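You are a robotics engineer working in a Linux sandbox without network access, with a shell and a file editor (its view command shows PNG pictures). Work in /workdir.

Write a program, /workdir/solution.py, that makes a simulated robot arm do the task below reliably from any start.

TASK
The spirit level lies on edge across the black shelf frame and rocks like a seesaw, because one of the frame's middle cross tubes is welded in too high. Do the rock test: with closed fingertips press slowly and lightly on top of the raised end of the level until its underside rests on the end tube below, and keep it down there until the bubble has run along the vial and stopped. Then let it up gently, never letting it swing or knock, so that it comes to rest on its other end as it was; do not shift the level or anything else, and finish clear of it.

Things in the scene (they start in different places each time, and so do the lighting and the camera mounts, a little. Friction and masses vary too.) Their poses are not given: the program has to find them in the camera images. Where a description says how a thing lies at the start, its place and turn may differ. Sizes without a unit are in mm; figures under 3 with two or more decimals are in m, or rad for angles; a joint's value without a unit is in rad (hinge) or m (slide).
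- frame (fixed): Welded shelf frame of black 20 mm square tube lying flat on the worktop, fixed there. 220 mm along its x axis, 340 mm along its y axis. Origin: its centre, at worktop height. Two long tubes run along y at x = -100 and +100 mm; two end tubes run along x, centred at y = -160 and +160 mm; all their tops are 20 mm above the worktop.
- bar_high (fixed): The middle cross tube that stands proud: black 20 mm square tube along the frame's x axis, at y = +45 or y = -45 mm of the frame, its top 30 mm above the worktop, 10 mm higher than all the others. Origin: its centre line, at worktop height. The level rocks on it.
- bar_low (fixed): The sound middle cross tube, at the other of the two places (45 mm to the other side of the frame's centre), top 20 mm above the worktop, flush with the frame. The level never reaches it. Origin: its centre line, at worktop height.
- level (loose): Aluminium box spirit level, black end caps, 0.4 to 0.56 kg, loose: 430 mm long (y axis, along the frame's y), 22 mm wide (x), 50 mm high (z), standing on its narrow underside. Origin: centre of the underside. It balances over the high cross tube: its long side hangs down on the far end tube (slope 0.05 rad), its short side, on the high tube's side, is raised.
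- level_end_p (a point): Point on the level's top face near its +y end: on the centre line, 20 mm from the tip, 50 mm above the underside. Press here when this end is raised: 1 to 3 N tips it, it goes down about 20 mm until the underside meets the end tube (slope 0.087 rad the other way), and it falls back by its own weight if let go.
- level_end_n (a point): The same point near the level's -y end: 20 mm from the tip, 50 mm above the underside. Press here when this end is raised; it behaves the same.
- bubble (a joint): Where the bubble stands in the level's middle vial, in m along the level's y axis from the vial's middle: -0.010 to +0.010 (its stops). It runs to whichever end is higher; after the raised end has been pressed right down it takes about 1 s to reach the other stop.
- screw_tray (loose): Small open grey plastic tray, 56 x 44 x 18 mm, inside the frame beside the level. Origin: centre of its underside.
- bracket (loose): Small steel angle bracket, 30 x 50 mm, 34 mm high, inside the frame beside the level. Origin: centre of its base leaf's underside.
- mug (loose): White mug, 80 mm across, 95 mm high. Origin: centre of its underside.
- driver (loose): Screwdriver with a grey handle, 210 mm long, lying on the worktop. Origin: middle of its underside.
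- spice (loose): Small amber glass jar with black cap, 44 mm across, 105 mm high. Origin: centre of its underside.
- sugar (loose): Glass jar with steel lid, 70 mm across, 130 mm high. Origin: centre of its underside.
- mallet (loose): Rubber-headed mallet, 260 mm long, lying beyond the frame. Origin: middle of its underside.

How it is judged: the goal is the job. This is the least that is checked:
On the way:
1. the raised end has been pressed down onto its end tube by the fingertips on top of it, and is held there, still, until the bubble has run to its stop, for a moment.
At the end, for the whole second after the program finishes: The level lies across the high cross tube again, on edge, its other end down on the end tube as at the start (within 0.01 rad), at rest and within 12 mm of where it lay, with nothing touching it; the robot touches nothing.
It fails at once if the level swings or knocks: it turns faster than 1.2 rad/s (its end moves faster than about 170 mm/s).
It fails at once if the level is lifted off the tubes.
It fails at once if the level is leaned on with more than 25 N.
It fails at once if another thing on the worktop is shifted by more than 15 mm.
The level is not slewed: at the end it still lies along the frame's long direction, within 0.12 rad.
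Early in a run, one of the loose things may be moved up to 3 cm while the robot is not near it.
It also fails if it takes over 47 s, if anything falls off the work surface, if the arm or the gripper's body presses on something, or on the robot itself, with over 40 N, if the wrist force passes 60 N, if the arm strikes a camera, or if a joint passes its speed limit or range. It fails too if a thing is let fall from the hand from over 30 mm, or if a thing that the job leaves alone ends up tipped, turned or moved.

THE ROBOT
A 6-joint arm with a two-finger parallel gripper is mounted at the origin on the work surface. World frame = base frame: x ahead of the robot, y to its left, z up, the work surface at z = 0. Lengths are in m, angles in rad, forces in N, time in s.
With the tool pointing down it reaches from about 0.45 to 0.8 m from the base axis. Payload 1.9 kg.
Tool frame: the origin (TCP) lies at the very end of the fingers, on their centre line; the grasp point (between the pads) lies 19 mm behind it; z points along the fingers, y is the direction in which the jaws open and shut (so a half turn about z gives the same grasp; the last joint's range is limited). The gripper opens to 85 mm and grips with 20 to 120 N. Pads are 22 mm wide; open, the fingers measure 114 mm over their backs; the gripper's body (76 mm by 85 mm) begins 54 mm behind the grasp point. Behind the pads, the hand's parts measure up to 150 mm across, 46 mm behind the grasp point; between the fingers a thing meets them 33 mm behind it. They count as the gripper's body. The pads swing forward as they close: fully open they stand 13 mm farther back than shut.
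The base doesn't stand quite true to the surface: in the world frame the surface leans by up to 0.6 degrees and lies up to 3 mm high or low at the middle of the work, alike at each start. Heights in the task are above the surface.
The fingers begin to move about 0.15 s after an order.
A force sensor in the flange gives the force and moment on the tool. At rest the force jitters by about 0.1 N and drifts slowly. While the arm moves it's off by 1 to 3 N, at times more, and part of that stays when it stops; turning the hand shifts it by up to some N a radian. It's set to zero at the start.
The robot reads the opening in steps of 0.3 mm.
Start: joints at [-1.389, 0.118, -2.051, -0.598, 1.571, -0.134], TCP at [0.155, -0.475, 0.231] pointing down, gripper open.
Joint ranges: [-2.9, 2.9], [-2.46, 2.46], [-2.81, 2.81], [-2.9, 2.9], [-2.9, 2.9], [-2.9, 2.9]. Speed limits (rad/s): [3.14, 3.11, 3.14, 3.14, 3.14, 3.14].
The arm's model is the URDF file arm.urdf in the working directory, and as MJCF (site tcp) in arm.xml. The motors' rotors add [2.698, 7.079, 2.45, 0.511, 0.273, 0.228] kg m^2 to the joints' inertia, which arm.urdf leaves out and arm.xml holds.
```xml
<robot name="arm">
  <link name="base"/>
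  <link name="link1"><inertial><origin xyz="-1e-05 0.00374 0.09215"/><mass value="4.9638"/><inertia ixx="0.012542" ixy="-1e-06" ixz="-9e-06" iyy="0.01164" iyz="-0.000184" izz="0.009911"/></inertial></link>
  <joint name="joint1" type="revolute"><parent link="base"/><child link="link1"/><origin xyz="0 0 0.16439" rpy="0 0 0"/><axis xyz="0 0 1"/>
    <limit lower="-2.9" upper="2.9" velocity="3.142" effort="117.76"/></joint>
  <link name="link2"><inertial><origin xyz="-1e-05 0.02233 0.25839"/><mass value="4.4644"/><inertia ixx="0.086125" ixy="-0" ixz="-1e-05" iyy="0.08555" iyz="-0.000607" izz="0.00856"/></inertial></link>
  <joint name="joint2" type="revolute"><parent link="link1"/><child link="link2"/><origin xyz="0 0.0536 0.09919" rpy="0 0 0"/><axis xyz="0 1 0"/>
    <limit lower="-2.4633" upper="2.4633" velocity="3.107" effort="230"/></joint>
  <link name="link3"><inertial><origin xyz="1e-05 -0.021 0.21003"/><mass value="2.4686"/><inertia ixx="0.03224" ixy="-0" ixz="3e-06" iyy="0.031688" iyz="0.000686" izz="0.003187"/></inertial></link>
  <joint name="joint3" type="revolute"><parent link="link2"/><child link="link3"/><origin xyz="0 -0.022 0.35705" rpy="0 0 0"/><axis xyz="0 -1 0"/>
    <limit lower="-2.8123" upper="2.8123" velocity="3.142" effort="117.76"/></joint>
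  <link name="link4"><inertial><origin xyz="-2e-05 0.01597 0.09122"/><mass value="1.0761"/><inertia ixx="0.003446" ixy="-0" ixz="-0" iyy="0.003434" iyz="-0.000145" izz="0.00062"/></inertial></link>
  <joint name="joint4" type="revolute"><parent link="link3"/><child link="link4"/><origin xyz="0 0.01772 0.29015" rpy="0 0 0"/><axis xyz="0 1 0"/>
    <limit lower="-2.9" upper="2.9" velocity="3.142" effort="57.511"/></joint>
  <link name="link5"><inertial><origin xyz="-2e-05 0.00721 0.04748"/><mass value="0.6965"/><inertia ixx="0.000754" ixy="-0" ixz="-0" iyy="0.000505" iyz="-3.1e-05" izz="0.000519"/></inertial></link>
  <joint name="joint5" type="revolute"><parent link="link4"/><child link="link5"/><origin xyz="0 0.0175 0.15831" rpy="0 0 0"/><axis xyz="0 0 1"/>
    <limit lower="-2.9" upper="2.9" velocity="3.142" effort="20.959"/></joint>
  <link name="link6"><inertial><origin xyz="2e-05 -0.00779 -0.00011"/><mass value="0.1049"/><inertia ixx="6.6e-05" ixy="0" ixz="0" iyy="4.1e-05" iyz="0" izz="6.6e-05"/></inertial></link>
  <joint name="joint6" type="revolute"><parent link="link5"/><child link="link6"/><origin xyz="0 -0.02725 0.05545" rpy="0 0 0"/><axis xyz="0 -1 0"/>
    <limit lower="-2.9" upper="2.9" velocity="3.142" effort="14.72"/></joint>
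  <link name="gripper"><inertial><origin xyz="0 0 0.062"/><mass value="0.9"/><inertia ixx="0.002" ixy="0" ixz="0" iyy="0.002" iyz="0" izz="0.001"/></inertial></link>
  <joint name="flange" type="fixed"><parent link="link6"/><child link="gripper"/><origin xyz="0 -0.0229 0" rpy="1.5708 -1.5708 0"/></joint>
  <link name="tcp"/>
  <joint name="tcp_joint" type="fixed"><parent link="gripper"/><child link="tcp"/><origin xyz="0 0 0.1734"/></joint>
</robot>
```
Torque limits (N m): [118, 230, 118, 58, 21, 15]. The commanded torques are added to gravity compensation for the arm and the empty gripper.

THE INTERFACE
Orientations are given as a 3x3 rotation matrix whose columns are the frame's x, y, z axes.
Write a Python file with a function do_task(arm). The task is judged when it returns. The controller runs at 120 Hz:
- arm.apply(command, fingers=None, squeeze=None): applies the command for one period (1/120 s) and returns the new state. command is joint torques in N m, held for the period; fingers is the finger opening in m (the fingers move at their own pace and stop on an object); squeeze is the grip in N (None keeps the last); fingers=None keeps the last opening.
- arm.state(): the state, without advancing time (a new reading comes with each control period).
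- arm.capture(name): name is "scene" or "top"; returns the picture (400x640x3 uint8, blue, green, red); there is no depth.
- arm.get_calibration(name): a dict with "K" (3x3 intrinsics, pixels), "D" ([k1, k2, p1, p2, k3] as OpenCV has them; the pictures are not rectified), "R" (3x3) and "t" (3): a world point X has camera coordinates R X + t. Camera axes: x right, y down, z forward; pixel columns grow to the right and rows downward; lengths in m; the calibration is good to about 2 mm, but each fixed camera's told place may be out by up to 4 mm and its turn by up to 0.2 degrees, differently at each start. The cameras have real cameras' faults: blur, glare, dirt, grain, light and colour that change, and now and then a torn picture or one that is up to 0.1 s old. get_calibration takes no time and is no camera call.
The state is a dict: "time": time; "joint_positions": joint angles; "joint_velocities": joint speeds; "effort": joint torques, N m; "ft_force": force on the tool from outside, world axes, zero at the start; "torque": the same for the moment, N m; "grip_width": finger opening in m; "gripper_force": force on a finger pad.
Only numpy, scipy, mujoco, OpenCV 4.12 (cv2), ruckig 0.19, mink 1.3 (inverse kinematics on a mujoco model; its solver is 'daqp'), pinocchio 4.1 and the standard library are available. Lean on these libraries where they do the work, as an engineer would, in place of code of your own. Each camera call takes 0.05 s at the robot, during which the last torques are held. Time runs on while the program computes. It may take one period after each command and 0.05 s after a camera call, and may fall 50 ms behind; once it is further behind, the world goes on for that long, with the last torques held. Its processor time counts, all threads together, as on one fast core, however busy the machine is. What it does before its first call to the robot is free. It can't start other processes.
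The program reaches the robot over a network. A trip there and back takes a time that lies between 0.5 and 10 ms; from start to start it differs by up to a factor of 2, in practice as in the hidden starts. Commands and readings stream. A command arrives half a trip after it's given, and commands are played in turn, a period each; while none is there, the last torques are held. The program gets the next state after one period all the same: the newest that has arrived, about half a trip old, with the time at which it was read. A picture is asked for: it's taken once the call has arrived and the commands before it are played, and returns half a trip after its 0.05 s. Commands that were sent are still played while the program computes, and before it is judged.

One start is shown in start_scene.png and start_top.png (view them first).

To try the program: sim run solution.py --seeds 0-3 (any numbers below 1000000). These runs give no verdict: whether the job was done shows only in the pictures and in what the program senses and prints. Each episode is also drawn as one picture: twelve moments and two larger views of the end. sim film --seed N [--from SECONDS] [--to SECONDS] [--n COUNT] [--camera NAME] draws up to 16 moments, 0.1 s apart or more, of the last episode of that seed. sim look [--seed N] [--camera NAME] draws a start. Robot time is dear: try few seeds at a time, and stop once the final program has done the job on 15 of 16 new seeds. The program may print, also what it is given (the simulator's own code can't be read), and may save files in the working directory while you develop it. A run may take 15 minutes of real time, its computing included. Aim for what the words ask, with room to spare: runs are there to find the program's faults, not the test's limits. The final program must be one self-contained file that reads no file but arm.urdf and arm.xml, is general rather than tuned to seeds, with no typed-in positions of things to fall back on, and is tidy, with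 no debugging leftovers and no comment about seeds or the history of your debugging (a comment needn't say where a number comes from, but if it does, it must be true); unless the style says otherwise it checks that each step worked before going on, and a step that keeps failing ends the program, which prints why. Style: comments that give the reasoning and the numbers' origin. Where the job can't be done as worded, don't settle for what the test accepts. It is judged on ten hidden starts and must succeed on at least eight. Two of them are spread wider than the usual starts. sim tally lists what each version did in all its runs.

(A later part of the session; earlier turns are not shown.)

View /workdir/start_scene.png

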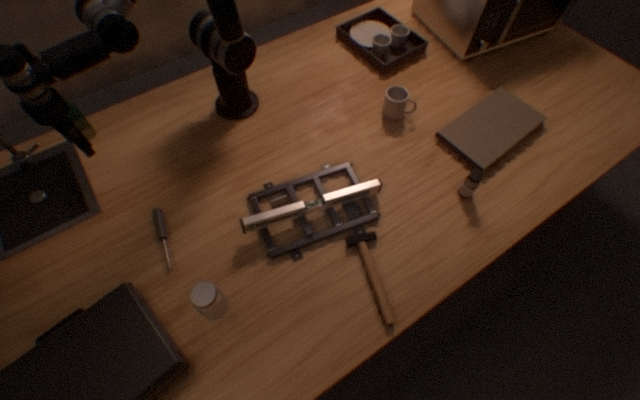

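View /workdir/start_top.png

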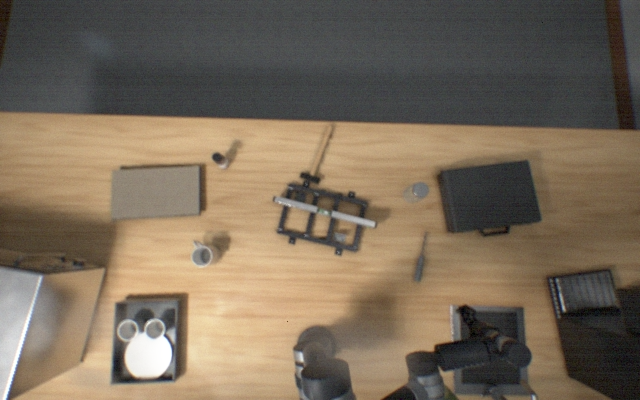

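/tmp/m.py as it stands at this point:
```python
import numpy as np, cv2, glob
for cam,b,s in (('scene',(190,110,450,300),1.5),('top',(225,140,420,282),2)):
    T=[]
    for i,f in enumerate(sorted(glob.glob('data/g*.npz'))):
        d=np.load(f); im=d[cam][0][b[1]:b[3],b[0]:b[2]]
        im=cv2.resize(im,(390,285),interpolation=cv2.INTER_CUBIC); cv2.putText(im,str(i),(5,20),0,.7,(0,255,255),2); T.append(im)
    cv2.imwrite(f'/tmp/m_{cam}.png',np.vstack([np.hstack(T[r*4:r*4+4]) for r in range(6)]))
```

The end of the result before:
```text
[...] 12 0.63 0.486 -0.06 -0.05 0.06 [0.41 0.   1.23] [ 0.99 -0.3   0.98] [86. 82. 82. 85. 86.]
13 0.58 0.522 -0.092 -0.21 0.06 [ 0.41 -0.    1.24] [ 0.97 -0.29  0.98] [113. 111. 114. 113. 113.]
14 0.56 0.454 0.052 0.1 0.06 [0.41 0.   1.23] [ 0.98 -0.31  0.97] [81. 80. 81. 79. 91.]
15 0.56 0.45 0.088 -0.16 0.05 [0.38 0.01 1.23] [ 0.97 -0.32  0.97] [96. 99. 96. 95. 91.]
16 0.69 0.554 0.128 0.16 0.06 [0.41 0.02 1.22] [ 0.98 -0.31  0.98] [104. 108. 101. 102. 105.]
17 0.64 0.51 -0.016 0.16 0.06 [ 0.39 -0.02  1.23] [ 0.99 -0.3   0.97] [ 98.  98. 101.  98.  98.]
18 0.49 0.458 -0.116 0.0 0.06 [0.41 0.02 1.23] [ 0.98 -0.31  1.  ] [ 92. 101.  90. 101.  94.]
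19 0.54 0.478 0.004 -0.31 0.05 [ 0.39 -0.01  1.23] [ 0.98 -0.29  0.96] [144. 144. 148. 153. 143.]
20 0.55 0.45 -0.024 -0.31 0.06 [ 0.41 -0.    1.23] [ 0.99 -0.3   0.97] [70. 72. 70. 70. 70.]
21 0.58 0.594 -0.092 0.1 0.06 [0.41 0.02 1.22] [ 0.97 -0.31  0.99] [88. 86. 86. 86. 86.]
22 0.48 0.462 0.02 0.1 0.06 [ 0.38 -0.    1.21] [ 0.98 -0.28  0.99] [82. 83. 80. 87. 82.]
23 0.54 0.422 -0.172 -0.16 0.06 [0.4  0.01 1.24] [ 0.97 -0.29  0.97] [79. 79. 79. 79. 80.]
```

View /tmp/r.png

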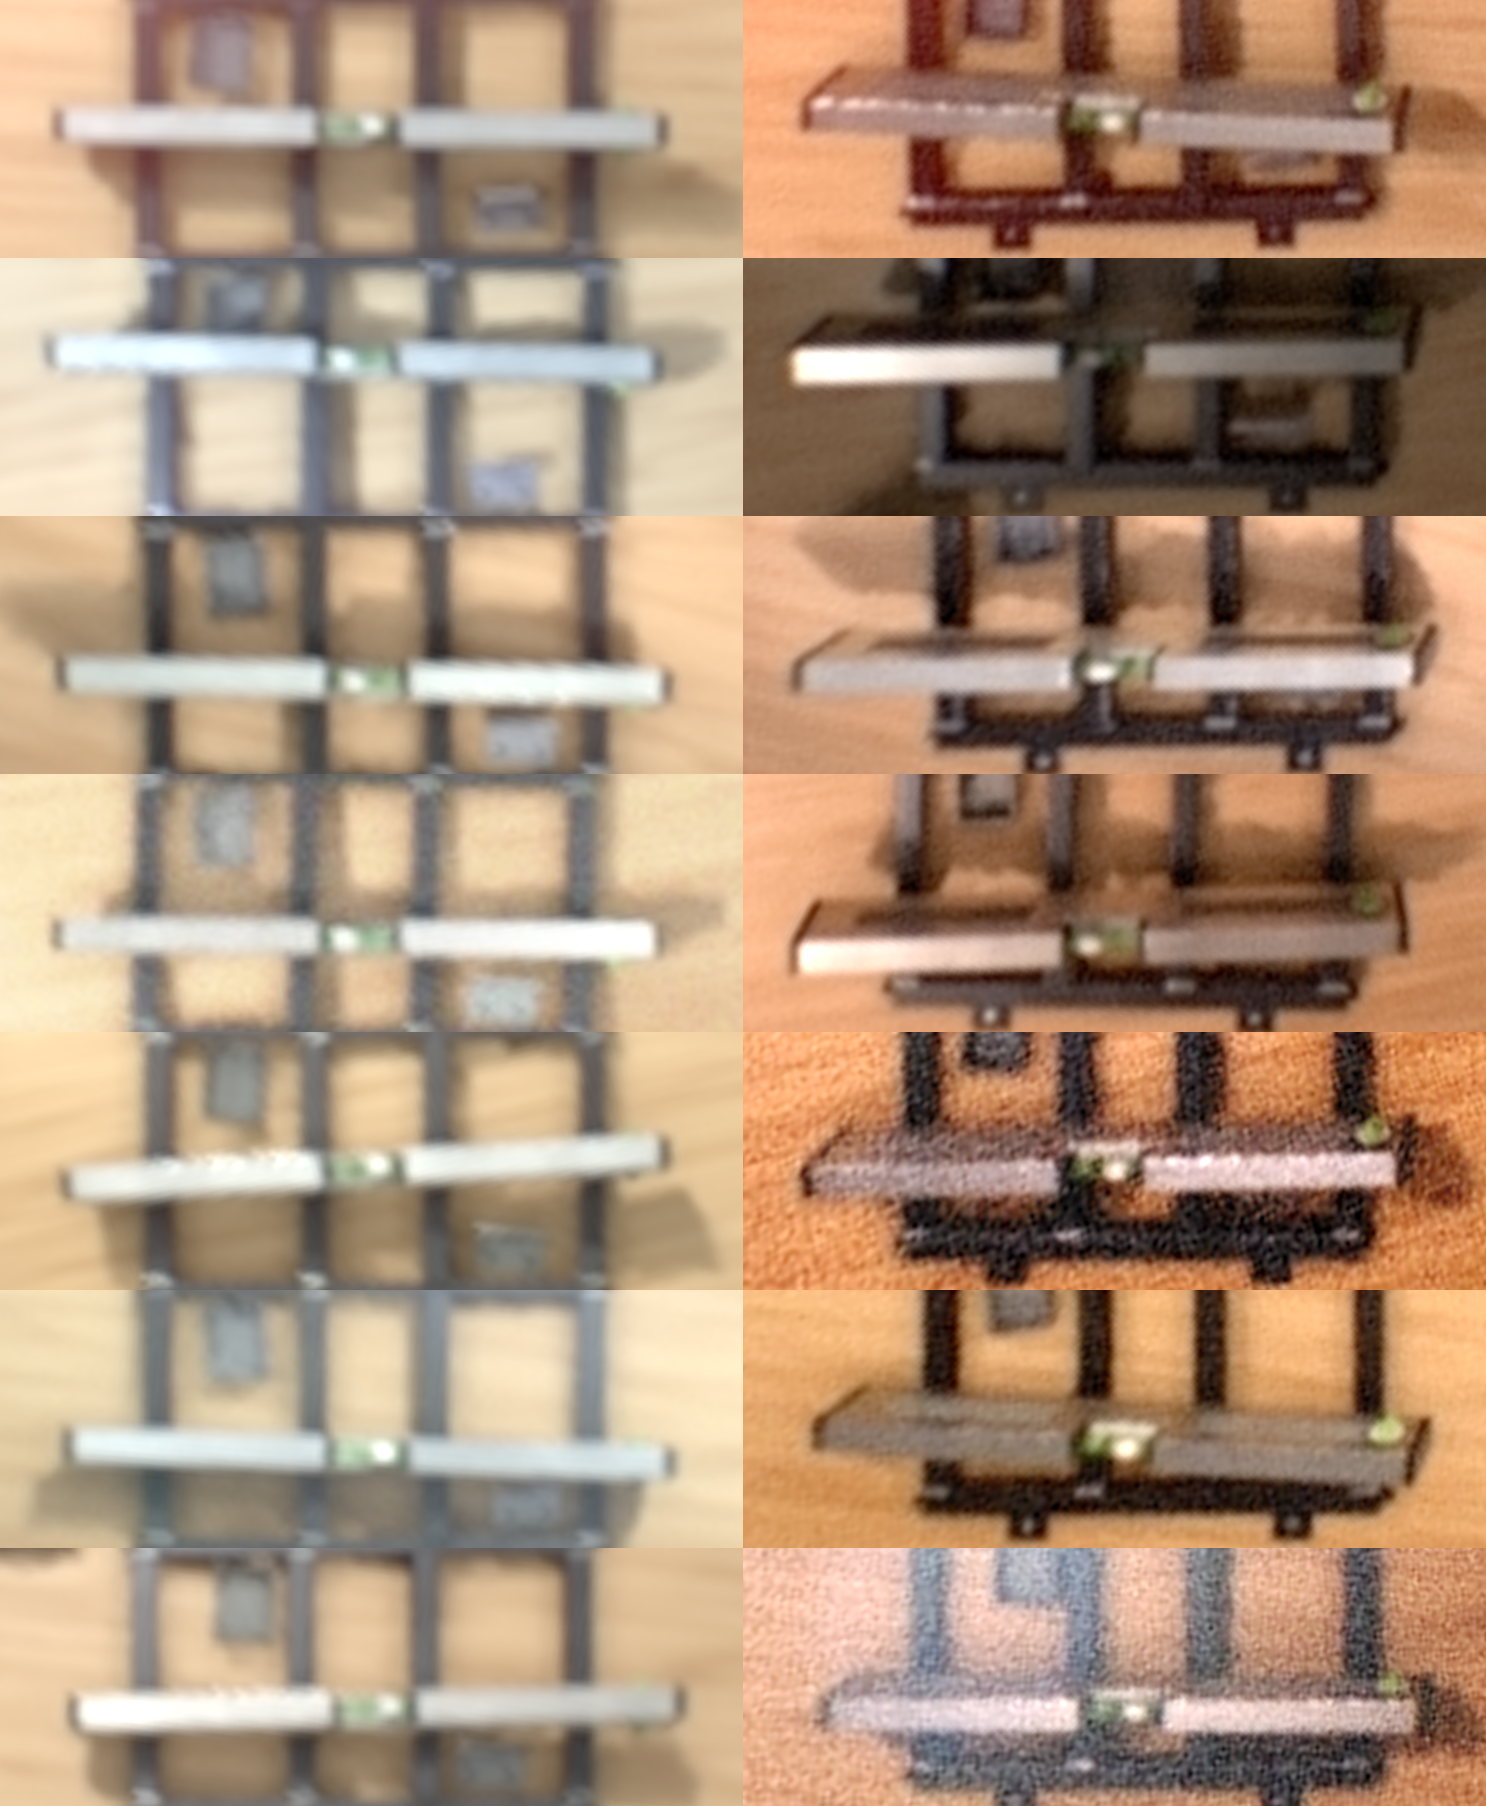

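```bash
cd /workdir; cat > vis.py <<'E'
import math
from dataclasses import dataclass, replace

import cv2
import numpy as np
from scipy.optimize import minimize

# ---- Geometry, from the task description (m, rad) ----
LEVEL_HALF_LENGTH, LEVEL_HALF_WIDTH, LEVEL_HEIGHT = 0.215, 0.011, 0.050
PRESS_ALONG = LEVEL_HALF_LENGTH - 0.020
TUBE_TOP, HIGH_TOP = 0.020, 0.030
HIGH_INNER, HIGH_OUTER, END_OUTER = 0.035, 0.055, 0.170  # tube edges, from the frame's centre
REST_SLOPE = math.atan((HIGH_TOP - TUBE_TOP) / (END_OUTER + HIGH_INNER))      # 0.049
PRESSED_SLOPE = -math.atan((HIGH_TOP - TUBE_TOP) / (END_OUTER - HIGH_OUTER))  # -0.087
BUBBLE_STOP = 0.010
# Read off rectified pictures: the bright top face runs from the vial's notch to the black caps.
NOTCH_EDGE, CAP_EDGE = 0.030, 0.208
VIAL_DEPTH = 0.008
UP = np.array([0.0, 0.0, 1.0])


class Failure(Exception):
    """A step did not work; the message says why."""


class Camera:
    def __init__(self, calibration):
        self.K, self.D, self.R, self.t = (np.array(calibration[k], float) for k in "KDRt")
        self.position = -self.R.T @ self.t

    def project(self, points):
        """Pixels of world points (cv2.projectPoints would also compute an unused Jacobian)."""
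        p = points @ self.R.T + self.t
        x, y = p[..., 0] / p[..., 2], p[..., 1] / p[..., 2]
        k1, k2, p1, p2, k3 = self.D
        r = x * x + y * y
        radial = 1 + r * (k1 + r * (k2 + r * k3))
        xd = x * radial + 2 * p1 * x * y + p2 * (r + 2 * x * x)
        yd = y * radial + 2 * p2 * x * y + p1 * (r + 2 * y * y)
        return self.K[0, 0] * xd + self.K[0, 2], self.K[1, 1] * yd + self.K[1, 2]

    def sample(self, image, points):
        """Values of a one-channel image at world points."""
        u, v = self.project(points)
        return map_coordinates(image, [v, u], order=1, mode="nearest")

from scipy.ndimage import map_coordinates

@dataclass(frozen=True)
class Level:
    """The level at rest. x, y: the middle of its top face. yaw: heading of its across axis;
    its along axis is a quarter turn on. raised: +1 or -1 along that axis, 0 while unknown."""
    x: float
    y: float
    yaw: float
    raised: int = 0

    @property
    def across(self):
        return np.array([math.cos(self.yaw), math.sin(self.yaw), 0.0])

    @property
    def along(self):
        return np.array([-math.sin(self.yaw), math.cos(self.yaw), 0.0])

    def top(self, across, along):
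        """World points on the top face."""
        middle = np.array([self.x, self.y, HIGH_TOP - HIGH_INNER * REST_SLOPE + LEVEL_HEIGHT])
        return (middle + np.multiply.outer(across, self.across)
                + np.multiply.outer(along, self.along + self.raised * REST_SLOPE * UP))

    def moved(self, across, along, turn):
        x, y, _ = self.top(across, along)
        return replace(self, x=x, y=y, yaw=self.yaw + turn)

    def distance(self, other):
        ends = np.array([-PRESS_ALONG, PRESS_ALONG])
        return np.linalg.norm((self.top(0.0, ends) - other.top(0.0, ends))[:, :2], axis=1).max()


def frame_template(yaw, cell):
    grid = np.arange(-55, 56) * cell
    x, y = np.meshgrid(grid, grid, indexing="ij")
    u = np.abs(math.cos(yaw) * x + math.sin(yaw) * y)
    v = np.abs(math.cos(yaw) * y - math.sin(yaw) * x)
    tubes = (u < 0.11) & (v < END_OUTER) & ((u > 0.09) | (v > 0.15) | (np.abs(v - 0.045) < 0.01))
    tubes = tubes.astype(np.float32)
    return cv2.GaussianBlur(tubes, (0, 0), 1) - cv2.GaussianBlur(tubes, (0, 0), 4)


def find_frame(camera, image):
    cell = 0.004
    xs, ys = np.arange(0.10, 1.10, cell), np.arange(-0.70, 0.70, cell)
    x, y = np.meshgrid(xs, ys, indexing="ij")
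    plan = np.log(camera.sample(image[..., 2], np.dstack([x, y, np.full_like(x, TUBE_TOP)])) + 10)
    darkness = cv2.GaussianBlur(plan, (0, 0), 4) - plan
    best = (-1.0,)
    for yaw in np.radians(np.arange(-90, 90, 3)):
        template = frame_template(yaw, cell)
        _, score, _, (col, row) = cv2.minMaxLoc(cv2.matchTemplate(darkness, template, cv2.TM_CCOEFF_NORMED))
        half = len(template) // 2
        best = max(best, (score, xs[row + half], ys[col + half], yaw))
    return best


STATIONS = np.concatenate([s * np.arange(0.040, 0.201, 0.008) for s in (-1, 1)])
ENDS = np.array([-CAP_EDGE, -NOTCH_EDGE, NOTCH_EDGE, CAP_EDGE])
END_SIGNS = np.array([1, -1, 1, -1])

def outline(step):
    """pairs (inside, outside) in level coordinates"""
    pts, nrm, w = [], [], []
    for s in (-1, 1):
        for v in STATIONS:
            pts.append((s * LEVEL_HALF_WIDTH, v)); nrm.append((-s, 0))
    for v, s in zip(ENDS, END_SIGNS):
        for u in (-0.006, -0.003, 0, 0.003, 0.006):
            pts.append((u, v)); nrm.append((0, s))
    pts, nrm = np.array(pts), np.array(nrm)
    return np.stack([pts + step * nrm, pts - step * nrm])
OUTLINE = outline(0.003)
COARSE = outline(0.005)

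def contrast(camera, blue, level, probes):
    a, b = camera.sample(blue, level.top(probes[..., 0], probes[..., 1]))
    return (a - b) / (a + b + 10)

def soft(c):
    return np.tanh(c / 0.15)

def search_level(camera, blue, guess, across, along, turn):
    best = (-9,)
    du, dv = np.meshgrid(np.arange(-across, across + 1e-6, 0.003), np.arange(-along, along + 1e-6, 0.004))
    du, dv = du.ravel(), dv.ravel()
    for t in np.arange(-turn, turn + 1e-6, 0.015):
        L = guess.moved(0.0, 0.0, t)
        a, b = camera.sample(blue, L.top(COARSE[..., 0, None] + du, COARSE[..., 1, None] + dv))
        s = soft((a - b) / (a + b + 10)).mean(0)
        i = s.argmax()
        if s[i] > best[0]:
            best = (s[i], L.moved(du[i], dv[i], 0.0))
    return best

def refine(camera, blue, guess):
    scale = np.array([0.002, 0.002, 0.01])
    def edges(L):
        a, b = camera.sample(blue, L.top(OUTLINE[..., 0], OUTLINE[..., 1])); return a - b, a + b + 10
    norm = edges(guess)[1]
    r = minimize(lambda p: -np.mean(edges(guess.moved(*(p * scale)))[0] / norm), np.zeros(3), method="Nelder-Mead",
                 options=dict(initial_simplex=np.vstack([np.zeros(3), np.eye(3)]), xatol=0.03, fatol=1e-4))
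    return -r.fun, guess.moved(*(r.x * scale))

def bubble(camera, blue, L):
    u, v = np.meshgrid([-0.002, 0, 0.002], BUBBLE_STOP + np.array([-0.002, 0, 0.002]))
    p, n = (camera.sample(blue, L.top(u, s * v) - VIAL_DEPTH * UP).mean() for s in (1, -1))
    return (p - n) / (p + n + 10)
E
cat > /tmp/t.py <<'E'
import sys; sys.path.insert(0,'/workdir')
from vis import *
import glob,time
for i,f in enumerate(sorted(glob.glob('data/g*.npz'))):
    d=dict(np.load(f)); C={n:Camera({k:d[n+'_'+k] for k in 'KDRt'}) for n in ('top','scene')}
    I={n:np.median(d[n],0).astype(np.float32) for n in C}; B={n:cv2.GaussianBlur(I[n][...,0],(0,0),.6) for n in C}
    t0=time.time(); s,x,y,a=find_frame(C['top'],I['top']); F=Level(x,y,a); t1=time.time()
    s1,L=search_level(C['top'],B['top'],F,.075,.04,.15); t2=time.time()
    o=f'{i:2d} fr {s:.2f} lv {s1:.2f} '
    b=bubble(C['top'],B['top'],refine(C['top'],B['top'],L)[1]); o+=f'bub {b:+.2f}'
    for r in (int(np.sign(b)),-int(np.sign(b))):
        s2,T=refine(C['top'],B['top'],replace(L,raised=r))
        s3,S=search_level(C['scene'],B['scene'],T,.012,.012,.045); s4,S=refine(C['scene'],B['scene'],S)
        dd=(S.top(0.,0.)-T.top(0.,0.))*1e3; df=(T.top(0.,0.)-F.top(0.,0.))*1e3
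        if r==np.sign(b): o+=f' {bubble(C["scene"],B["scene"],S):+.2f} rel {df@F.across:+5.0f} {df@F.along:+4.0f} {T.yaw-a:+.2f} sc {s3:.2f} d {dd@T.across:+5.1f} {dd@T.along:+5.1f}'
        o+=f' dyaw {S.yaw-T.yaw:+.4f}'
    print(o,f'{t1-t0:.2f} {t2-t1:.2f} {time.time()-t2:.2f}')
E
python /tmp/t.py
```

```text
 0 fr 0.55 lv 0.92 bub +0.26 +0.34 rel   -31   -7 -0.03 sc 0.97 d  -8.8  +0.3 dyaw +0.0028 dyaw +0.0567 0.09 0.48 0.04
 1 fr 0.57 lv 0.89 bub -0.14 -0.13 rel    -5   -5 -0.01 sc 0.98 d  +6.9  -6.1 dyaw +0.0062 dyaw -0.0624 0.08 0.58 0.06
 2 fr 0.63 lv 0.89 bub -0.18 -0.46 rel    -1  +10 -0.01 sc 0.82 d  +2.1  +1.3 dyaw -0.0048 dyaw -0.0632 0.08 0.49 0.04
 3 fr 0.61 lv 0.93 bub -0.10 -0.27 rel   -17  +10 -0.03 sc 0.95 d  -5.9  -3.8 dyaw +0.0059 dyaw -0.0573 0.08 0.49 0.04
 4 fr 0.63 lv 0.85 bub +0.23 +0.42 rel   +19  +10 -0.02 sc 0.99 d  -2.9  -0.9 dyaw +0.0084 dyaw +0.0705 0.08 0.47 0.04
 5 fr 0.69 lv 0.85 bub -0.22 -0.46 rel    +4   +5 +0.05 sc 0.89 d  -5.8  +1.7 dyaw +0.0100 dyaw -0.0590 0.08 0.50 0.04
 6 fr 0.66 lv 0.94 bub +0.22 +0.36 rel   -26   +3 -0.02 sc 0.93 d  +4.7  -1.2 dyaw +0.0007 dyaw +0.0550 0.08 0.50 0.04
 7 fr 0.59 lv 0.91 bub +0.13 +0.21 rel   +16   +6 -0.04 sc 0.99 d  +2.1  +1.0 dyaw +0.0057 dyaw +0.0646 0.08 0.49 0.04
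 8 fr 0.65 lv 0.86 bub +0.23 +0.36 rel   -25   +7 -0.01 sc 0.96 d  -8.2  +1.2 dyaw +0.0096 dyaw +0.0756 0.08 0.52 0.04
 9 fr 0.59 lv 0.91 bub -0.25 -0.48 rel    -6   +6 +0.05 sc 0.94 d  -5.2  +3.5 dyaw -0.0033 dyaw -0.0666 0.10 0.55 0.04
10 fr 0.51 lv 0.96 bub -0.20 -0.45 rel   -18   -2 +0.01 sc 0.89 d  +3.4  -3.4 dyaw +0.0052 dyaw -0.0625 0.08 0.49 0.04
11 fr 0.60 lv 0.59 bub +0.08 +0.32 rel   -20  -12 +0.02 sc 0.99 d  +0.7  -0.9 dyaw +0.0064 dyaw +0.0711 0.08 0.47 0.04
12 fr 0.64 lv 0.87 bub +0.26 +0.41 rel   -30  -12 +0.02 sc 0.95 d  -6.1  -4.1 dyaw +0.0036 dyaw +0.0650 0.10 0.50 0.04
13 fr 0.57 lv 0.93 bub +0.19 +0.21 rel   -14   -9 -0.04 sc 0.97 d  +1.1  +4.4 dyaw +0.0073 dyaw +0.0694 0.08 0.48 0.04
14 fr 0.56 lv 0.82 bub -0.18 -0.49 rel   -23   +3 -0.03 sc 0.72 d  +1.0  -1.1 dyaw +0.0035 dyaw -0.0511 0.08 0.47 0.04
15 fr 0.57 lv 0.94 bub -0.21 -0.52 rel    +8   +7 -0.04 sc 0.75 d  +1.9  -1.7 dyaw +0.0003 dyaw -0.0610 0.08 0.54 0.04
16 fr 0.70 lv 0.89 bub +0.22 +0.42 rel   -21  -12 -0.01 sc 0.99 d  +6.0  -5.6 dyaw +0.0043 dyaw +0.0515 0.10 0.53 0.04
17 fr 0.63 lv 0.94 bub +0.23 +0.29 rel   -25  -16 +0.03 sc 0.94 d  +8.4  +2.7 dyaw +0.0062 dyaw +0.0595 0.08 0.47 0.04
18 fr 0.48 lv 0.93 bub +0.27 +0.47 rel   -31  -19 +0.05 sc 1.00 d  +2.6  -0.4 dyaw +0.0034 dyaw +0.0612 0.08 0.49 0.04
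19 fr 0.54 lv 0.86 bub +0.14 +0.21 rel   +12   +7 +0.02 sc 0.96 d  +1.6  -0.0 dyaw +0.0040 dyaw +0.0708 0.08 0.47 0.03
20 fr 0.55 lv 0.96 bub +0.23 +0.37 rel    +0   -3 -0.02 sc 0.89 d  -8.7  -3.4 dyaw +0.0080 dyaw +0.0782 0.08 0.49 0.04
21 fr 0.59 lv 0.89 bub -0.15 -0.25 rel   -24   -1 +0.01 sc 0.90 d  -4.9  -3.1 dyaw +0.0027 dyaw -0.0488 0.08 0.44 0.04
22 fr 0.48 lv 0.70 bub +0.10 +0.50 rel   -11   -8 -0.01 sc 0.95 d  -1.5  +3.3 dyaw +0.0091 dyaw +0.0661 0.08 0.51 0.04
23 fr 0.54 lv 0.94 bub +0.22 +0.40 rel    -6   +5 +0.03 sc 0.94 d  +1.1  +1.1 dyaw +0.0081 dyaw +0.0709 0.08 0.48 0.04
```

```bash
cd /workdir; cat > solution.py <<'E'
"""Rock test of a spirit level that lies across a frame with one cross tube too high.

1. Find the frame, the level and its raised end in both cameras.
2. Bring the closed fingertips above that end and make sure the level has not been moved.
3. Press down slowly under force control until the end tube stops the level.
4. Hold while the bubble runs, then back out along the same line, so that the level rises
   against the fingertips and never falls freely.
5. Withdraw and check that the level lies as it did.

Units are m, rad, N and s.
"""
import math
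from dataclasses import dataclass, replace

import cv2
import mink
import mujoco
import numpy as np
from ruckig import InputParameter, Ruckig, Trajectory
from scipy.ndimage import map_coordinates
from scipy.optimize import minimize

DT = 1 / 120
UP = np.array([0.0, 0.0, 1.0])

# ---- Geometry, from the task description ----
LEVEL_HALF_WIDTH, LEVEL_HEIGHT = 0.011, 0.050
PRESS_ALONG = 0.195                   # 20 mm from the tip of a 430 mm level
TUBE_TOP, HIGH_TOP = 0.020, 0.030
HIGH_INNER, HIGH_OUTER, END_OUTER = 0.035, 0.055, 0.170   # tube edges, from the frame's centre
REST_SLOPE = (HIGH_TOP - TUBE_TOP) / (END_OUTER + HIGH_INNER)       # 0.049
PRESSED_SLOPE = -(HIGH_TOP - TUBE_TOP) / (END_OUTER - HIGH_OUTER)   # -0.087
BUBBLE_STOP = 0.010
# Read off rectified pictures: the bright top face runs from the vial's notch to the black caps.
NOTCH_EDGE, CAP_EDGE = 0.030, 0.208
VIAL_DEPTH = 0.008                    # estimate: the vial sits just below the top face

# ---- Seeing ----
MIN_FRAME_SCORE = 0.3     # the frame correlates with its template at about 0.5 to 0.7
MIN_LEVEL_SCORE = 0.4     # the level's outline scores about 0.6 under heavy glare, else 0.7 to 1
CAMERA_AGREEMENT = 0.020  # each camera may be out by 4 mm + 0.2 degrees at 1.2 m + 2 mm = 10 mm
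BUBBLE_CONTRAST = 0.05    # a visible bubble gives about 0.1 to 0.5
MOVED = 0.005             # well above the scatter of one camera's fit, well below the level's width
ARM_RADIUS = 0.075        # half the hand's greatest width; generous for the links

# ---- Pressing ----
TRAVEL_HEIGHT = 0.23      # fingertips 100 mm above the tallest loose thing
HOVER_GAP = 0.030         # above the press point, for the last look
SLOW_GAP = 0.014          # the surface may be off by 3 mm + 0.6 degrees; the rest tares the sensor
PRESS_SPEED = 0.006       # turns the level at 0.04 rad/s, against a limit of 1.2
HOLD_FORCE = 5.5          # clearly above the 1 to 3 N that tip the level, far below its 25 N limit
FORCE_GAIN = 0.002        # m/s per N: full speed while tipping, easing off as the tube takes load
MAX_FORCE = 15.0
HEIGHT_TOLERANCE = 0.008  # the surface's error plus the level's offset along the frame
HOLD_TIME = 2.5           # the bubble takes about 1 s


class Failure(Exception):
    """A step did not work; the message says why."""


# --------------------------------------------------------------------------------------------
# The level
# --------------------------------------------------------------------------------------------

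@dataclass(frozen=True)
class Level:
    """Pose of the level. x, y: middle of its top face. yaw: heading of its across axis.
    raised: the end that is up at rest, +1 or -1 on the along axis, 0 while unknown."""
    x: float
    y: float
    yaw: float
    raised: int = 0

    @property
    def across(self):
        return np.array([math.cos(self.yaw), math.sin(self.yaw), 0.0])

    @property
    def along(self):
        return np.array([-math.sin(self.yaw), math.cos(self.yaw), 0.0])

    @property
    def middle(self):
        return np.array([self.x, self.y, HIGH_TOP - HIGH_INNER * REST_SLOPE + LEVEL_HEIGHT])

    def top(self, across, along):
        """World points on the top face, with the level at rest."""
        return (self.middle + np.multiply.outer(across, self.across)
                + np.multiply.outer(along, self.along + self.raised * REST_SLOPE * UP))

    def moved(self, across, along, turn):
        x, y, _ = self.top(across, along)
        return replace(self, x=x, y=y, yaw=self.yaw + turn)

    def distance(self, other):
        """The larger of the horizontal distances between the two poses' press points."""
        ends = np.array([-PRESS_ALONG, PRESS_ALONG])
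        return np.linalg.norm((self.top(0.0, ends) - other.top(0.0, ends))[:, :2], axis=1).max()

    def rocking_shift(self, along):
        """How a point of the top face moves from rest to fully pressed. `along` counts towards
        the raised end. The level turns on the high tube's inner edge until it is horizontal, then
        on the outer edge; the top face, 50 mm above these pivots, also swings outwards."""
        drop = REST_SLOPE * (along - HIGH_INNER) - PRESSED_SLOPE * (along - HIGH_OUTER)
        swing = LEVEL_HEIGHT * (REST_SLOPE - PRESSED_SLOPE)
        return swing * self.raised * self.along - drop * UP


# --------------------------------------------------------------------------------------------
# Seeing
# --------------------------------------------------------------------------------------------

class View:
    """One camera's picture, sampled at world points. It knows what the arm hides."""

    def __init__(self, calibration, pictures, arm_points):
        self.K, self.D, self.R, self.t = (np.array(calibration[k], float) for k in "KDRt")
        self.arm_points = arm_points
        # The median drops torn pictures and calms the grain.
        image = np.median(pictures, axis=0).astype(np.float32)
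        # Wood is bright in red, against the black frame, and dark in blue, against aluminium.
        self.red = image[..., 2]
        self.blue = cv2.GaussianBlur(image[..., 0], (0, 0), 0.6)

    def sample(self, channel, points):
        """cv2.projectPoints is too slow for the searches, as it also computes a Jacobian."""
        p = points @ self.R.T + self.t
        x, y = p[..., 0] / p[..., 2], p[..., 1] / p[..., 2]
        k1, k2, p1, p2, k3 = self.D
        r = x * x + y * y
        radial = 1 + r * (k1 + r * (k2 + r * k3))
        u = self.K[0, 0] * (x * radial + 2 * p1 * x * y + p2 * (r + 2 * x * x)) + self.K[0, 2]
        v = self.K[1, 1] * (y * radial + 2 * p2 * x * y + p1 * (r + 2 * y * y)) + self.K[1, 2]
        return map_coordinates(channel, [v, u], order=1, mode="nearest")

    def sees(self, points):
        """For each of N points, whether the line of sight passes clear of the arm."""
        eye = -self.R.T @ self.t
        rays = (points - eye) / np.linalg.norm(points - eye, axis=1, keepdims=True)
        miss = np.linalg.norm(np.cross(rays[:, None], self.arm_points - eye), axis=2)
        return miss.min(axis=1) > ARM_RADIUS


def contrast(bright, dark):
    """Relative, so that it survives changes of light; 10 grey levels damp noise in the dark."""
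    return (bright - dark) / (bright + dark + 10)


def frame_template(yaw, cell):
    """The frame's six tubes from above, band-passed like the picture."""
    grid = np.arange(-55, 56) * cell
    x, y = np.meshgrid(grid, grid, indexing="ij")
    u = np.abs(math.cos(yaw) * x + math.sin(yaw) * y)
    v = np.abs(math.cos(yaw) * y - math.sin(yaw) * x)
    middle = (v > HIGH_INNER) & (v < HIGH_OUTER)
    tubes = ((u < 0.11) & (v < END_OUTER) & ((u > 0.09) | (v > 0.15) | middle)).astype(np.float32)
    return cv2.GaussianBlur(tubes, (0, 0), 1) - cv2.GaussianBlur(tubes, (0, 0), 4)


def find_frame(view):
    """Search the worktop within reach for the frame. Returns a level centred on it."""
    cell = 0.004   # about one pixel of the top camera
    xs, ys = np.arange(0.05, 1.10, cell), np.arange(-0.75, 0.75, cell)
    x, y = np.meshgrid(xs, ys, indexing="ij")
    plan = np.log(view.sample(view.red, np.dstack([x, y, np.full_like(x, TUBE_TOP)])) + 10)
    darkness = cv2.GaussianBlur(plan, (0, 0), 4) - plan
    matches = []
    for yaw in np.radians(np.arange(-90, 90, 3)):
        template = frame_template(yaw, cell)
        scores = cv2.matchTemplate(darkness, template, cv2.TM_CCOEFF_NORMED)
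        _, score, _, (column, row) = cv2.minMaxLoc(scores)
        half = len(template) // 2
        matches.append((score, xs[row + half], ys[column + half], yaw))
    score, *pose = max(matches)
    if score < MIN_FRAME_SCORE:
        raise Failure(f"the frame is not to be seen (best match {score:.2f})")
    return Level(*pose)


def top_face_outline():
    """Points on the outline of the bright top face, and inward normals, as (across, along)."""
    rows = []
    for end in (-1, 1):
        for side in (-1, 1):
            rows += [(side * LEVEL_HALF_WIDTH, end * along, -side, 0)
                     for along in np.arange(NOTCH_EDGE + 0.010, CAP_EDGE - 0.005, 0.008)]
        for across in np.linspace(-0.006, 0.006, 5):
            rows += [(across, end * NOTCH_EDGE, 0, end), (across, end * CAP_EDGE, 0, -end)]
    return np.hsplit(np.array(rows), 2)


def fit_level(view, guess, shift, turn):
    """Fit the top face's outline within +-shift and +-turn of a guess: a grid, then a polish.
    Returns the pose, or None if this view does not show the level there."""
    points, normals = top_face_outline()
    visible = view.sees(guess.top(*points.T))
    if visible.mean() < 0.25:
        return None
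    points, normals = points[visible], normals[visible]

    def inside_and_outside(level, reach, across=0.0, along=0.0):
        probes = np.stack([points + reach * normals, points - reach * normals])
        return view.sample(view.blue, level.top(probes[..., :1] + across, probes[..., 1:] + along))

    # Steps of about a pixel. tanh lets each probe cast one vote, so glints cannot dominate.
    steps = np.arange(-shift, shift + 1e-6, 0.004)
    across, along = (a.ravel() for a in np.meshgrid(steps, steps))
    candidates = []
    for angle in np.arange(-turn, turn + 1e-6, 0.02):
        turned = guess.moved(0.0, 0.0, angle)
        votes = np.tanh(contrast(*inside_and_outside(turned, 0.005, across, along)) / 0.15)
        scores = votes.mean(axis=0)
        i = scores.argmax()
        candidates.append((scores[i], turned.moved(across[i], along[i], 0.0)))
    score, coarse = max(candidates, key=lambda c: c[0])
    if score < MIN_LEVEL_SCORE:
        return None

    # The weights stay fixed here: a moving denominator would pull edges to their dark side.
    weights = 1 / (inside_and_outside(coarse, 0.003).sum(axis=0) + 10)
    scale = np.array([0.002, 0.002, 0.01])

    def cost(p):
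        inside, outside = inside_and_outside(coarse.moved(*(p * scale)), 0.003)
        return -np.mean(weights * (inside - outside))

    simplex = np.vstack([np.zeros(3), np.eye(3)])
    best = minimize(cost, simplex[0], method="Nelder-Mead",
                    options={"initial_simplex": simplex, "xatol": 0.03, "fatol": 1e-4})
    return coarse.moved(*(best.x * scale))


def bubble_side(view, level, shift=np.zeros(3)):
    """Contrast between the vial's two stops: positive if the bright bubble is at the +along stop,
    negative at the other, 0 if the arm hides the vial. `shift` displaces the vial."""
    if not view.sees(level.middle[None]).all():
        return 0.0
    patch = np.array([-0.002, 0.0, 0.002])
    across, along = np.meshgrid(patch, BUBBLE_STOP + patch)
    return contrast(*(view.sample(view.blue, level.top(across, end * along) + shift - VIAL_DEPTH * UP).mean()
                      for end in (1, -1)))


def locate_level(views):
    """The level's pose, and the pose as each camera sees it through its own calibration error."""
    top, scene = views["top"], views["scene"]
    # 76 mm takes in any place between the frame's long tubes.
    flat = fit_level(top, find_frame(top), shift=0.076, turn=0.16)
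    if flat is None:
        raise Failure("the level is not to be seen on the frame")

    # Try each end as the raised one. The bubble stands at that end, and only the right slope
    # makes the oblique camera agree on the yaw (the wrong one leaves about 0.06 rad).
    options = []
    for end in (1, -1):
        seen = {"top": fit_level(top, replace(flat, raised=end), shift=0.004, turn=0.0) or replace(flat, raised=end)}
        oblique = fit_level(scene, seen["top"], shift=0.016, turn=0.08)
        evidence = end * bubble_side(top, seen["top"])
        if oblique is not None and oblique.distance(seen["top"]) < CAMERA_AGREEMENT:
            evidence += end * bubble_side(scene, oblique)
            if abs(oblique.yaw - seen["top"].yaw) < 0.025:
                evidence += 2 * BUBBLE_CONTRAST
                seen["scene"] = oblique
        options.append((evidence, seen))
    evidence, seen = max(options, key=lambda o: o[0])
    if evidence < BUBBLE_CONTRAST:
        raise Failure("the pictures do not show which end is raised")

    # The cameras' errors are independent, so average them. The oblique one counts less, and not
    # for the yaw, because errors of height and slope show in it as errors of place.
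    level = seen["top"]
    if "scene" in seen:
        x, y, _ = 0.6 * level.middle + 0.4 * seen["scene"].middle
        level = replace(level, x=x, y=y)
    return level, seen


# --------------------------------------------------------------------------------------------
# The arm
# --------------------------------------------------------------------------------------------

def profile(start, goal, speed, acceleration):
    """Jerk-limited rest-to-rest motion: (position, velocity, acceleration) for each period."""
    n = len(start)
    limits = InputParameter(n)
    limits.current_position, limits.target_position = list(start), list(goal)
    limits.max_velocity, limits.max_acceleration = [speed] * n, [acceleration] * n
    limits.max_jerk = [8 * acceleration] * n
    trajectory = Trajectory(n)
    Ruckig(n).calculate(limits, trajectory)
    for t in np.arange(DT, trajectory.duration + DT, DT):
        yield np.array(trajectory.at_time(min(t, trajectory.duration)))


class Robot:
    """Computed-torque PID tracking, with inverse kinematics and a filtered force reading."""

    BANDWIDTH = 22.0   # rad/s; leaves phase margin for a 10 ms round trip plus the period

    def __init__(self, arm):
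        self.arm = arm
        self.model = mujoco.MjModel.from_xml_path("arm.xml")
        self.model.opt.gravity[:] = 0   # the robot compensates gravity itself
        self.data = mujoco.MjData(self.model)
        self.configuration = mink.Configuration(self.model)
        self.ik_task = mink.FrameTask("tcp", "site", position_cost=1.0, orientation_cost=0.3)
        self.ik_limits = [mink.ConfigurationLimit(self.model)]
        self.calibrations = {name: arm.get_calibration(name) for name in ("top", "scene")}
        self.force = np.zeros(3)
        self.integral = np.zeros(6)
        self.read(arm.state())
        self.home = self.q.copy()
        self.q_ref = self.q.copy()

    def read(self, state):
        self.state = state
        self.q, self.qd = np.array(state["joint_positions"]), np.array(state["joint_velocities"])
        self.force += 0.25 * (np.array(state["ft_force"]) - self.force)   # about 30 ms
        self.data.qpos[:], self.data.qvel[:] = self.q, self.qd
        mujoco.mj_forward(self.model, self.data)
        self.tcp = self.data.site("tcp").xpos.copy()

    def track(self, q, qd=0.0, qdd=0.0):
        """One control period. The fingers are kept shut throughout."""
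        w = self.BANDWIDTH
        error = q - self.q
        self.integral += error * DT
        wanted = qdd + 1.8 * w * (qd - self.qd) + w ** 2 * error + 0.25 * w ** 3 * self.integral
        torque = np.zeros(6)
        mujoco.mj_mulM(self.model, self.data, torque, wanted)
        self.q_ref = q
        self.read(self.arm.apply(torque + self.data.qfrc_bias, fingers=0.0, squeeze=20.0))

    def wait(self, seconds):
        for _ in range(round(seconds / DT)):
            self.track(self.q_ref)

    def solve(self, position, rotation, q, iterations):
        """Joint angles for a tool pose, starting from q."""
        self.configuration.update(q)
        self.ik_task.set_target(mink.SE3.from_rotation_and_translation(mink.SO3.from_matrix(rotation), position))
        for _ in range(iterations):
            step = mink.solve_ik(self.configuration, [self.ik_task], 1.0, "daqp", 1e-6, limits=self.ik_limits)
            self.configuration.integrate_inplace(step * min(1.0, 0.3 / (np.abs(step).max() + 1e-9)), 1.0)
        if np.linalg.norm(self.ik_task.compute_error(self.configuration)) > 0.001:
            raise Failure(f"the arm cannot reach {position.round(3)}")
        return self.configuration.q.copy()

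    def move_joints(self, goal):
        for q, qd, qdd in profile(self.q_ref, goal, speed=1.2, acceleration=2.5):
            self.track(q, qd, qdd)

    def step_to(self, position, rotation):
        """One period of a tool path."""
        q = self.solve(position, rotation, self.q_ref, 1)
        self.track(q, (q - self.q_ref) / DT)

    def move_line(self, goal, rotation, speed):
        self.configuration.update(self.q_ref)
        start = self.configuration.get_transform_frame_to_world("tcp", "site").translation()
        length = max(np.linalg.norm(goal - start), 1e-6)
        for (s,), _, _ in profile([0.0], [length], speed, acceleration=4 * speed):
            self.step_to(start + (goal - start) * s / length, rotation)

    def look(self, names, count):
        """Views from the named cameras. The last torques are held while pictures are taken and
        worked on, so the arm is left to gravity compensation and joint friction, which hold it."""
        self.wait(0.2)
        self.integral[:] = 0
        self.read(self.arm.apply(np.zeros(6)))
        chain = np.vstack([self.data.xpos[1:], self.tcp])
        arm_points = np.vstack([np.linspace(a, b, 8) for a, b in zip(chain, chain[1:])])
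        return {name: View(self.calibrations[name], [self.arm.capture(name) for _ in range(count)], arm_points)
                for name in names}

    def resume(self):
        """Take up control again after a look, from wherever the arm stands."""
        for _ in range(3):   # lets a fresh reading arrive
            self.read(self.arm.apply(np.zeros(6)))
        self.q_ref = self.q.copy()


# --------------------------------------------------------------------------------------------
# The job
# --------------------------------------------------------------------------------------------

class Stroke:
    """The straight line on which the press point moves as the level rocks (its true arc departs
    from it by under 0.5 mm). Fingertips that follow it do not drag the level along the tubes."""

    def __init__(self, level):
        self.origin = level.top(0.0, level.raised * PRESS_ALONG)
        shift = level.rocking_shift(PRESS_ALONG)
        self.travel = -shift[2]
        self.direction = shift / self.travel
        # The jaws close along the level, so the pads' 22 mm width lies across it and forgives
        # the most sideways error. Of the two such turns, take the one nearer the wrist's zero.
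        jaws = level.along * math.copysign(1.0, level.along @ np.cross(UP, self.origin))
        self.rotation = np.column_stack([np.cross(jaws, -UP), jaws, -UP])

    def at(self, depth):
        """The point `depth` below the raised end's expected height."""
        return self.origin + depth * self.direction

    def overhead(self):
        return np.append(self.at(-HOVER_GAP)[:2], TRAVEL_HEIGHT)


def survey(robot):
    """Locate the level, with the arm at home and out of the cameras' way."""
    for attempts_left in (2, 1, 0):
        try:
            return locate_level(robot.look(("scene", "top"), 5))
        except Failure:
            if not attempts_left:
                raise
        finally:
            robot.resume()


def hover(robot, stroke):
    # Turning the base towards the goal first starts the solver in the arm's present posture.
    seed = robot.home.copy()
    seed[0], seed[5] = math.atan2(stroke.origin[1], stroke.origin[0]), 0.0
    goal = robot.solve(stroke.overhead(), stroke.rotation, seed, 40)
    robot.solve(stroke.at(stroke.travel + HEIGHT_TOLERANCE), stroke.rotation, goal, 20)
    robot.resume()
    robot.move_joints(goal)
    robot.move_line(stroke.at(-HOVER_GAP), stroke.rotation, speed=0.12)


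def go_home(robot, stroke):
    robot.move_line(stroke.overhead(), stroke.rotation, speed=0.12)
    robot.move_joints(robot.home)


def still_there(robot, seen):
    """Whether the part of the level that the arm leaves in view is where it was."""
    now = fit_level(robot.look(("top",), 3)["top"], seen["top"], shift=0.036, turn=0.06)
    robot.resume()
    return now is not None and now.distance(seen["top"]) < MOVED


def approach(robot):
    """Hover over the raised end. A loose thing may be moved while the robot is away from it, so
    the level is checked again from close by, and surveyed afresh if in doubt."""
    previous = None
    for _ in range(3):
        level, seen = survey(robot)
        stroke = Stroke(level)
        hover(robot, stroke)
        # Two clear surveys that agree outweigh a look past the arm.
        if (previous and level.distance(previous) < MOVED) or still_there(robot, seen):
            return level, seen, stroke
        print("the level may have been moved: looking again")
        previous = level
        go_home(robot, stroke)
    raise Failure("the level is not in the same place from one look to the next")


def press_and_hold(robot, stroke):
    """Descend until the force settles at HOLD_FORCE, and stay there for HOLD_TIME."""
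    if robot.state["grip_width"] > 0.003:
        raise Failure("the fingers did not close")
    robot.move_line(stroke.at(-SLOW_GAP), stroke.rotation, speed=0.03)
    depth, speed, held = -SLOW_GAP, 0.0, 0.0
    free_air = []
    while held < HOLD_TIME:
        # The sensor's offset depends on motion, so it is tared on the way, before any contact.
        if depth < -HEIGHT_TOLERANCE:
            free_air.append(robot.force[2])
        force = robot.force[2] - np.median(free_air)
        wanted = np.clip(FORCE_GAIN * (HOLD_FORCE - force), -PRESS_SPEED, PRESS_SPEED)
        speed += 0.2 * (wanted - speed)
        depth += speed * DT
        robot.step_to(stroke.at(depth), stroke.rotation)
        held = held + DT if force > HOLD_FORCE - 1.5 else 0.0
        if force > MAX_FORCE:
            raise Failure(f"the press met {force:.0f} N")
        if depth > stroke.travel + HEIGHT_TOLERANCE:
            raise Failure("nothing stopped the fingertips at the end tube's height")
    print(depth, stroke.travel, stroke.origin[2] - robot.tcp[2], force)


def release(robot, stroke):
    robot.move_line(stroke.at(-HEIGHT_TOLERANCE), stroke.rotation, speed=PRESS_SPEED)
    robot.move_line(stroke.at(-HOVER_GAP), stroke.rotation, speed=0.03)


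def rock_test(robot):
    level, seen, stroke = approach(robot)
    print(level, seen)
    try:
        press_and_hold(robot, stroke)
        robot.dev_hold()
    finally:
        release(robot, stroke)
    go_home(robot, stroke)
    after, _ = survey(robot)
    print(after, after.distance(level))


def do_task(arm):
    robot = Robot(arm)
    try:
        rock_test(robot)
    except Failure as failure:
        print(f"Stopped: {failure}")
    robot.wait(0.2)
E
python - <<'E'
import mujoco,numpy as np
m=mujoco.MjModel.from_xml_path('/workdir/arm.xml');d=mujoco.MjData(m)
d.qpos[:]=[0,0.118,-2.051,-0.598,1.571,0];mujoco.mj_forward(m,d);print(d.site('tcp').xmat.reshape(3,3).round(2),d.site('tcp').xpos)
M=np.zeros((6,6));mujoco.mj_fullM(m,M,d.qM) if hasattr(d,'qM') else 0;print(M.round(2))
E
cat > /tmp/t2.py <<'E'
import sys; sys.path.insert(0,'/workdir')
from solution import *
import glob,time
for i,f in enumerate(sorted(glob.glob('data/g*.npz'))):
    d=dict(np.load(f)); t0=time.time()
    V={n:View({k:d[n+'_'+k] for k in 'KDRt'},d[n],np.array([[0,-.4,.4]])) for n in ('top','scene')}
    L,s=locate_level(V); print(i,np.round([L.x,L.y,L.yaw],3),L.raised,'scene' in s and round(s['scene'].distance(s['top'])*1e3,1),round(np.hypot(*Stroke(L).origin[:2]),3),round(time.time()-t0,2))
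E
python /tmp/t2.py
```

```text
[[ 1. -0. -0.]
 [-0. -1.  0.]
 [-0. -0. -1.]] [0.49551369 0.06686617 0.23115299]
0 [ 0.48  -0.206  0.175] 1 9.3 0.446 0.8
1 [ 0.528 -0.118 -0.326] -1 10.1 0.555 0.83
2 [ 0.459 -0.045  0.04 ] -1 3.6 0.525 0.8
3 [ 0.456 -0.064 -0.027] -1 8.2 0.52 0.83
4 [ 0.535  0.166 -0.177] 1 4.8 0.673 0.79
5 [ 0.484 -0.108 -0.268] -1 7.9 0.523 0.8
6 [0.471 0.086 0.192] 1 4.9 0.515 0.79
7 [ 0.53  -0.143 -0.14 ] 1 3.1 0.559 0.83
8 [ 0.429 -0.04  -0.167] 1 10.3 0.486 0.89
9 [ 0.489  0.101 -0.158] -1 6.6 0.468 0.92
10 [ 0.491  0.201 -0.252] -1 5.5 0.443 0.88
11 [ 0.537  0.011 -0.342] 1 2.1 0.633 0.83
12 [ 0.451 -0.072 -0.036] 1 7.9 0.475 0.87
13 [ 0.509 -0.096 -0.249] 1 4.9 0.565 0.81
14 [0.43  0.052 0.073] -1 2.0 0.466 0.85
15 [ 0.462  0.093 -0.194] -1 2.7 0.436 0.93
16 [0.539 0.111 0.151] 1 8.7 0.593 0.83
17 [ 0.493 -0.034  0.188] 1 10.0 0.483 0.97
18 [ 0.426 -0.135  0.046] 1 3.1 0.422 0.87
19 [ 0.494  0.007 -0.295] 1 2.3 0.584 0.87
20 [ 0.444 -0.027 -0.338] 1 10.9 0.532 0.89
21 [ 0.571 -0.097  0.117] -1 6.1 0.661 0.93
22 [0.449 0.012 0.099] 1 4.7 0.477 0.94
23 [ 0.415 -0.166 -0.131] 1 2.9 0.442 0.86
Traceback (most recent call last):
  File "<stdin>", line 4, in <module>
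TypeError: mj_fullM(): incompatible function arguments. The following argument types are supported:
    1. (m: mujoco._structs.MjModel, d: mujoco._structs.MjData, dst: typing.Annotated[numpy.typing.NDArray[numpy.float64], "[m, n]", "flags.writeable", "flags.c_contiguous"]) -> None

Invoked with: <mujoco._structs.MjModel object at 0x7f669ba8f770>, array([[0., 0., 0., 0., 0., 0.],
       [0., 0., 0., 0., 0., 0.],
       [0., 0., 0., 0., 0., 0.],
       [0., 0., 0., 0., 0., 0.],
       [0., 0., 0., 0., 0., 0.],
       [0., 0., 0., 0., 0., 0.]]), array([ 3.46677363e+00,  8.39107373e+00, -1.22656542e-01,  3.17788014e+00,
       -4.93269479e-01, -3.94294007e-02,  6.13101933e-01, -2.27784126e-01,
        2.11626796e-01,  6.66213553e-03,  2.87069864e-01, -1.96297344e-06,
        4.03880232e-06, -4.40204877e-06,  4.93579670e-02,  2.29041001e-01,
        4.04326462e-07,  1.11347766e-07,  2.65409128e-07,  5.51067521e-07,
       -1.03543700e-03])
```

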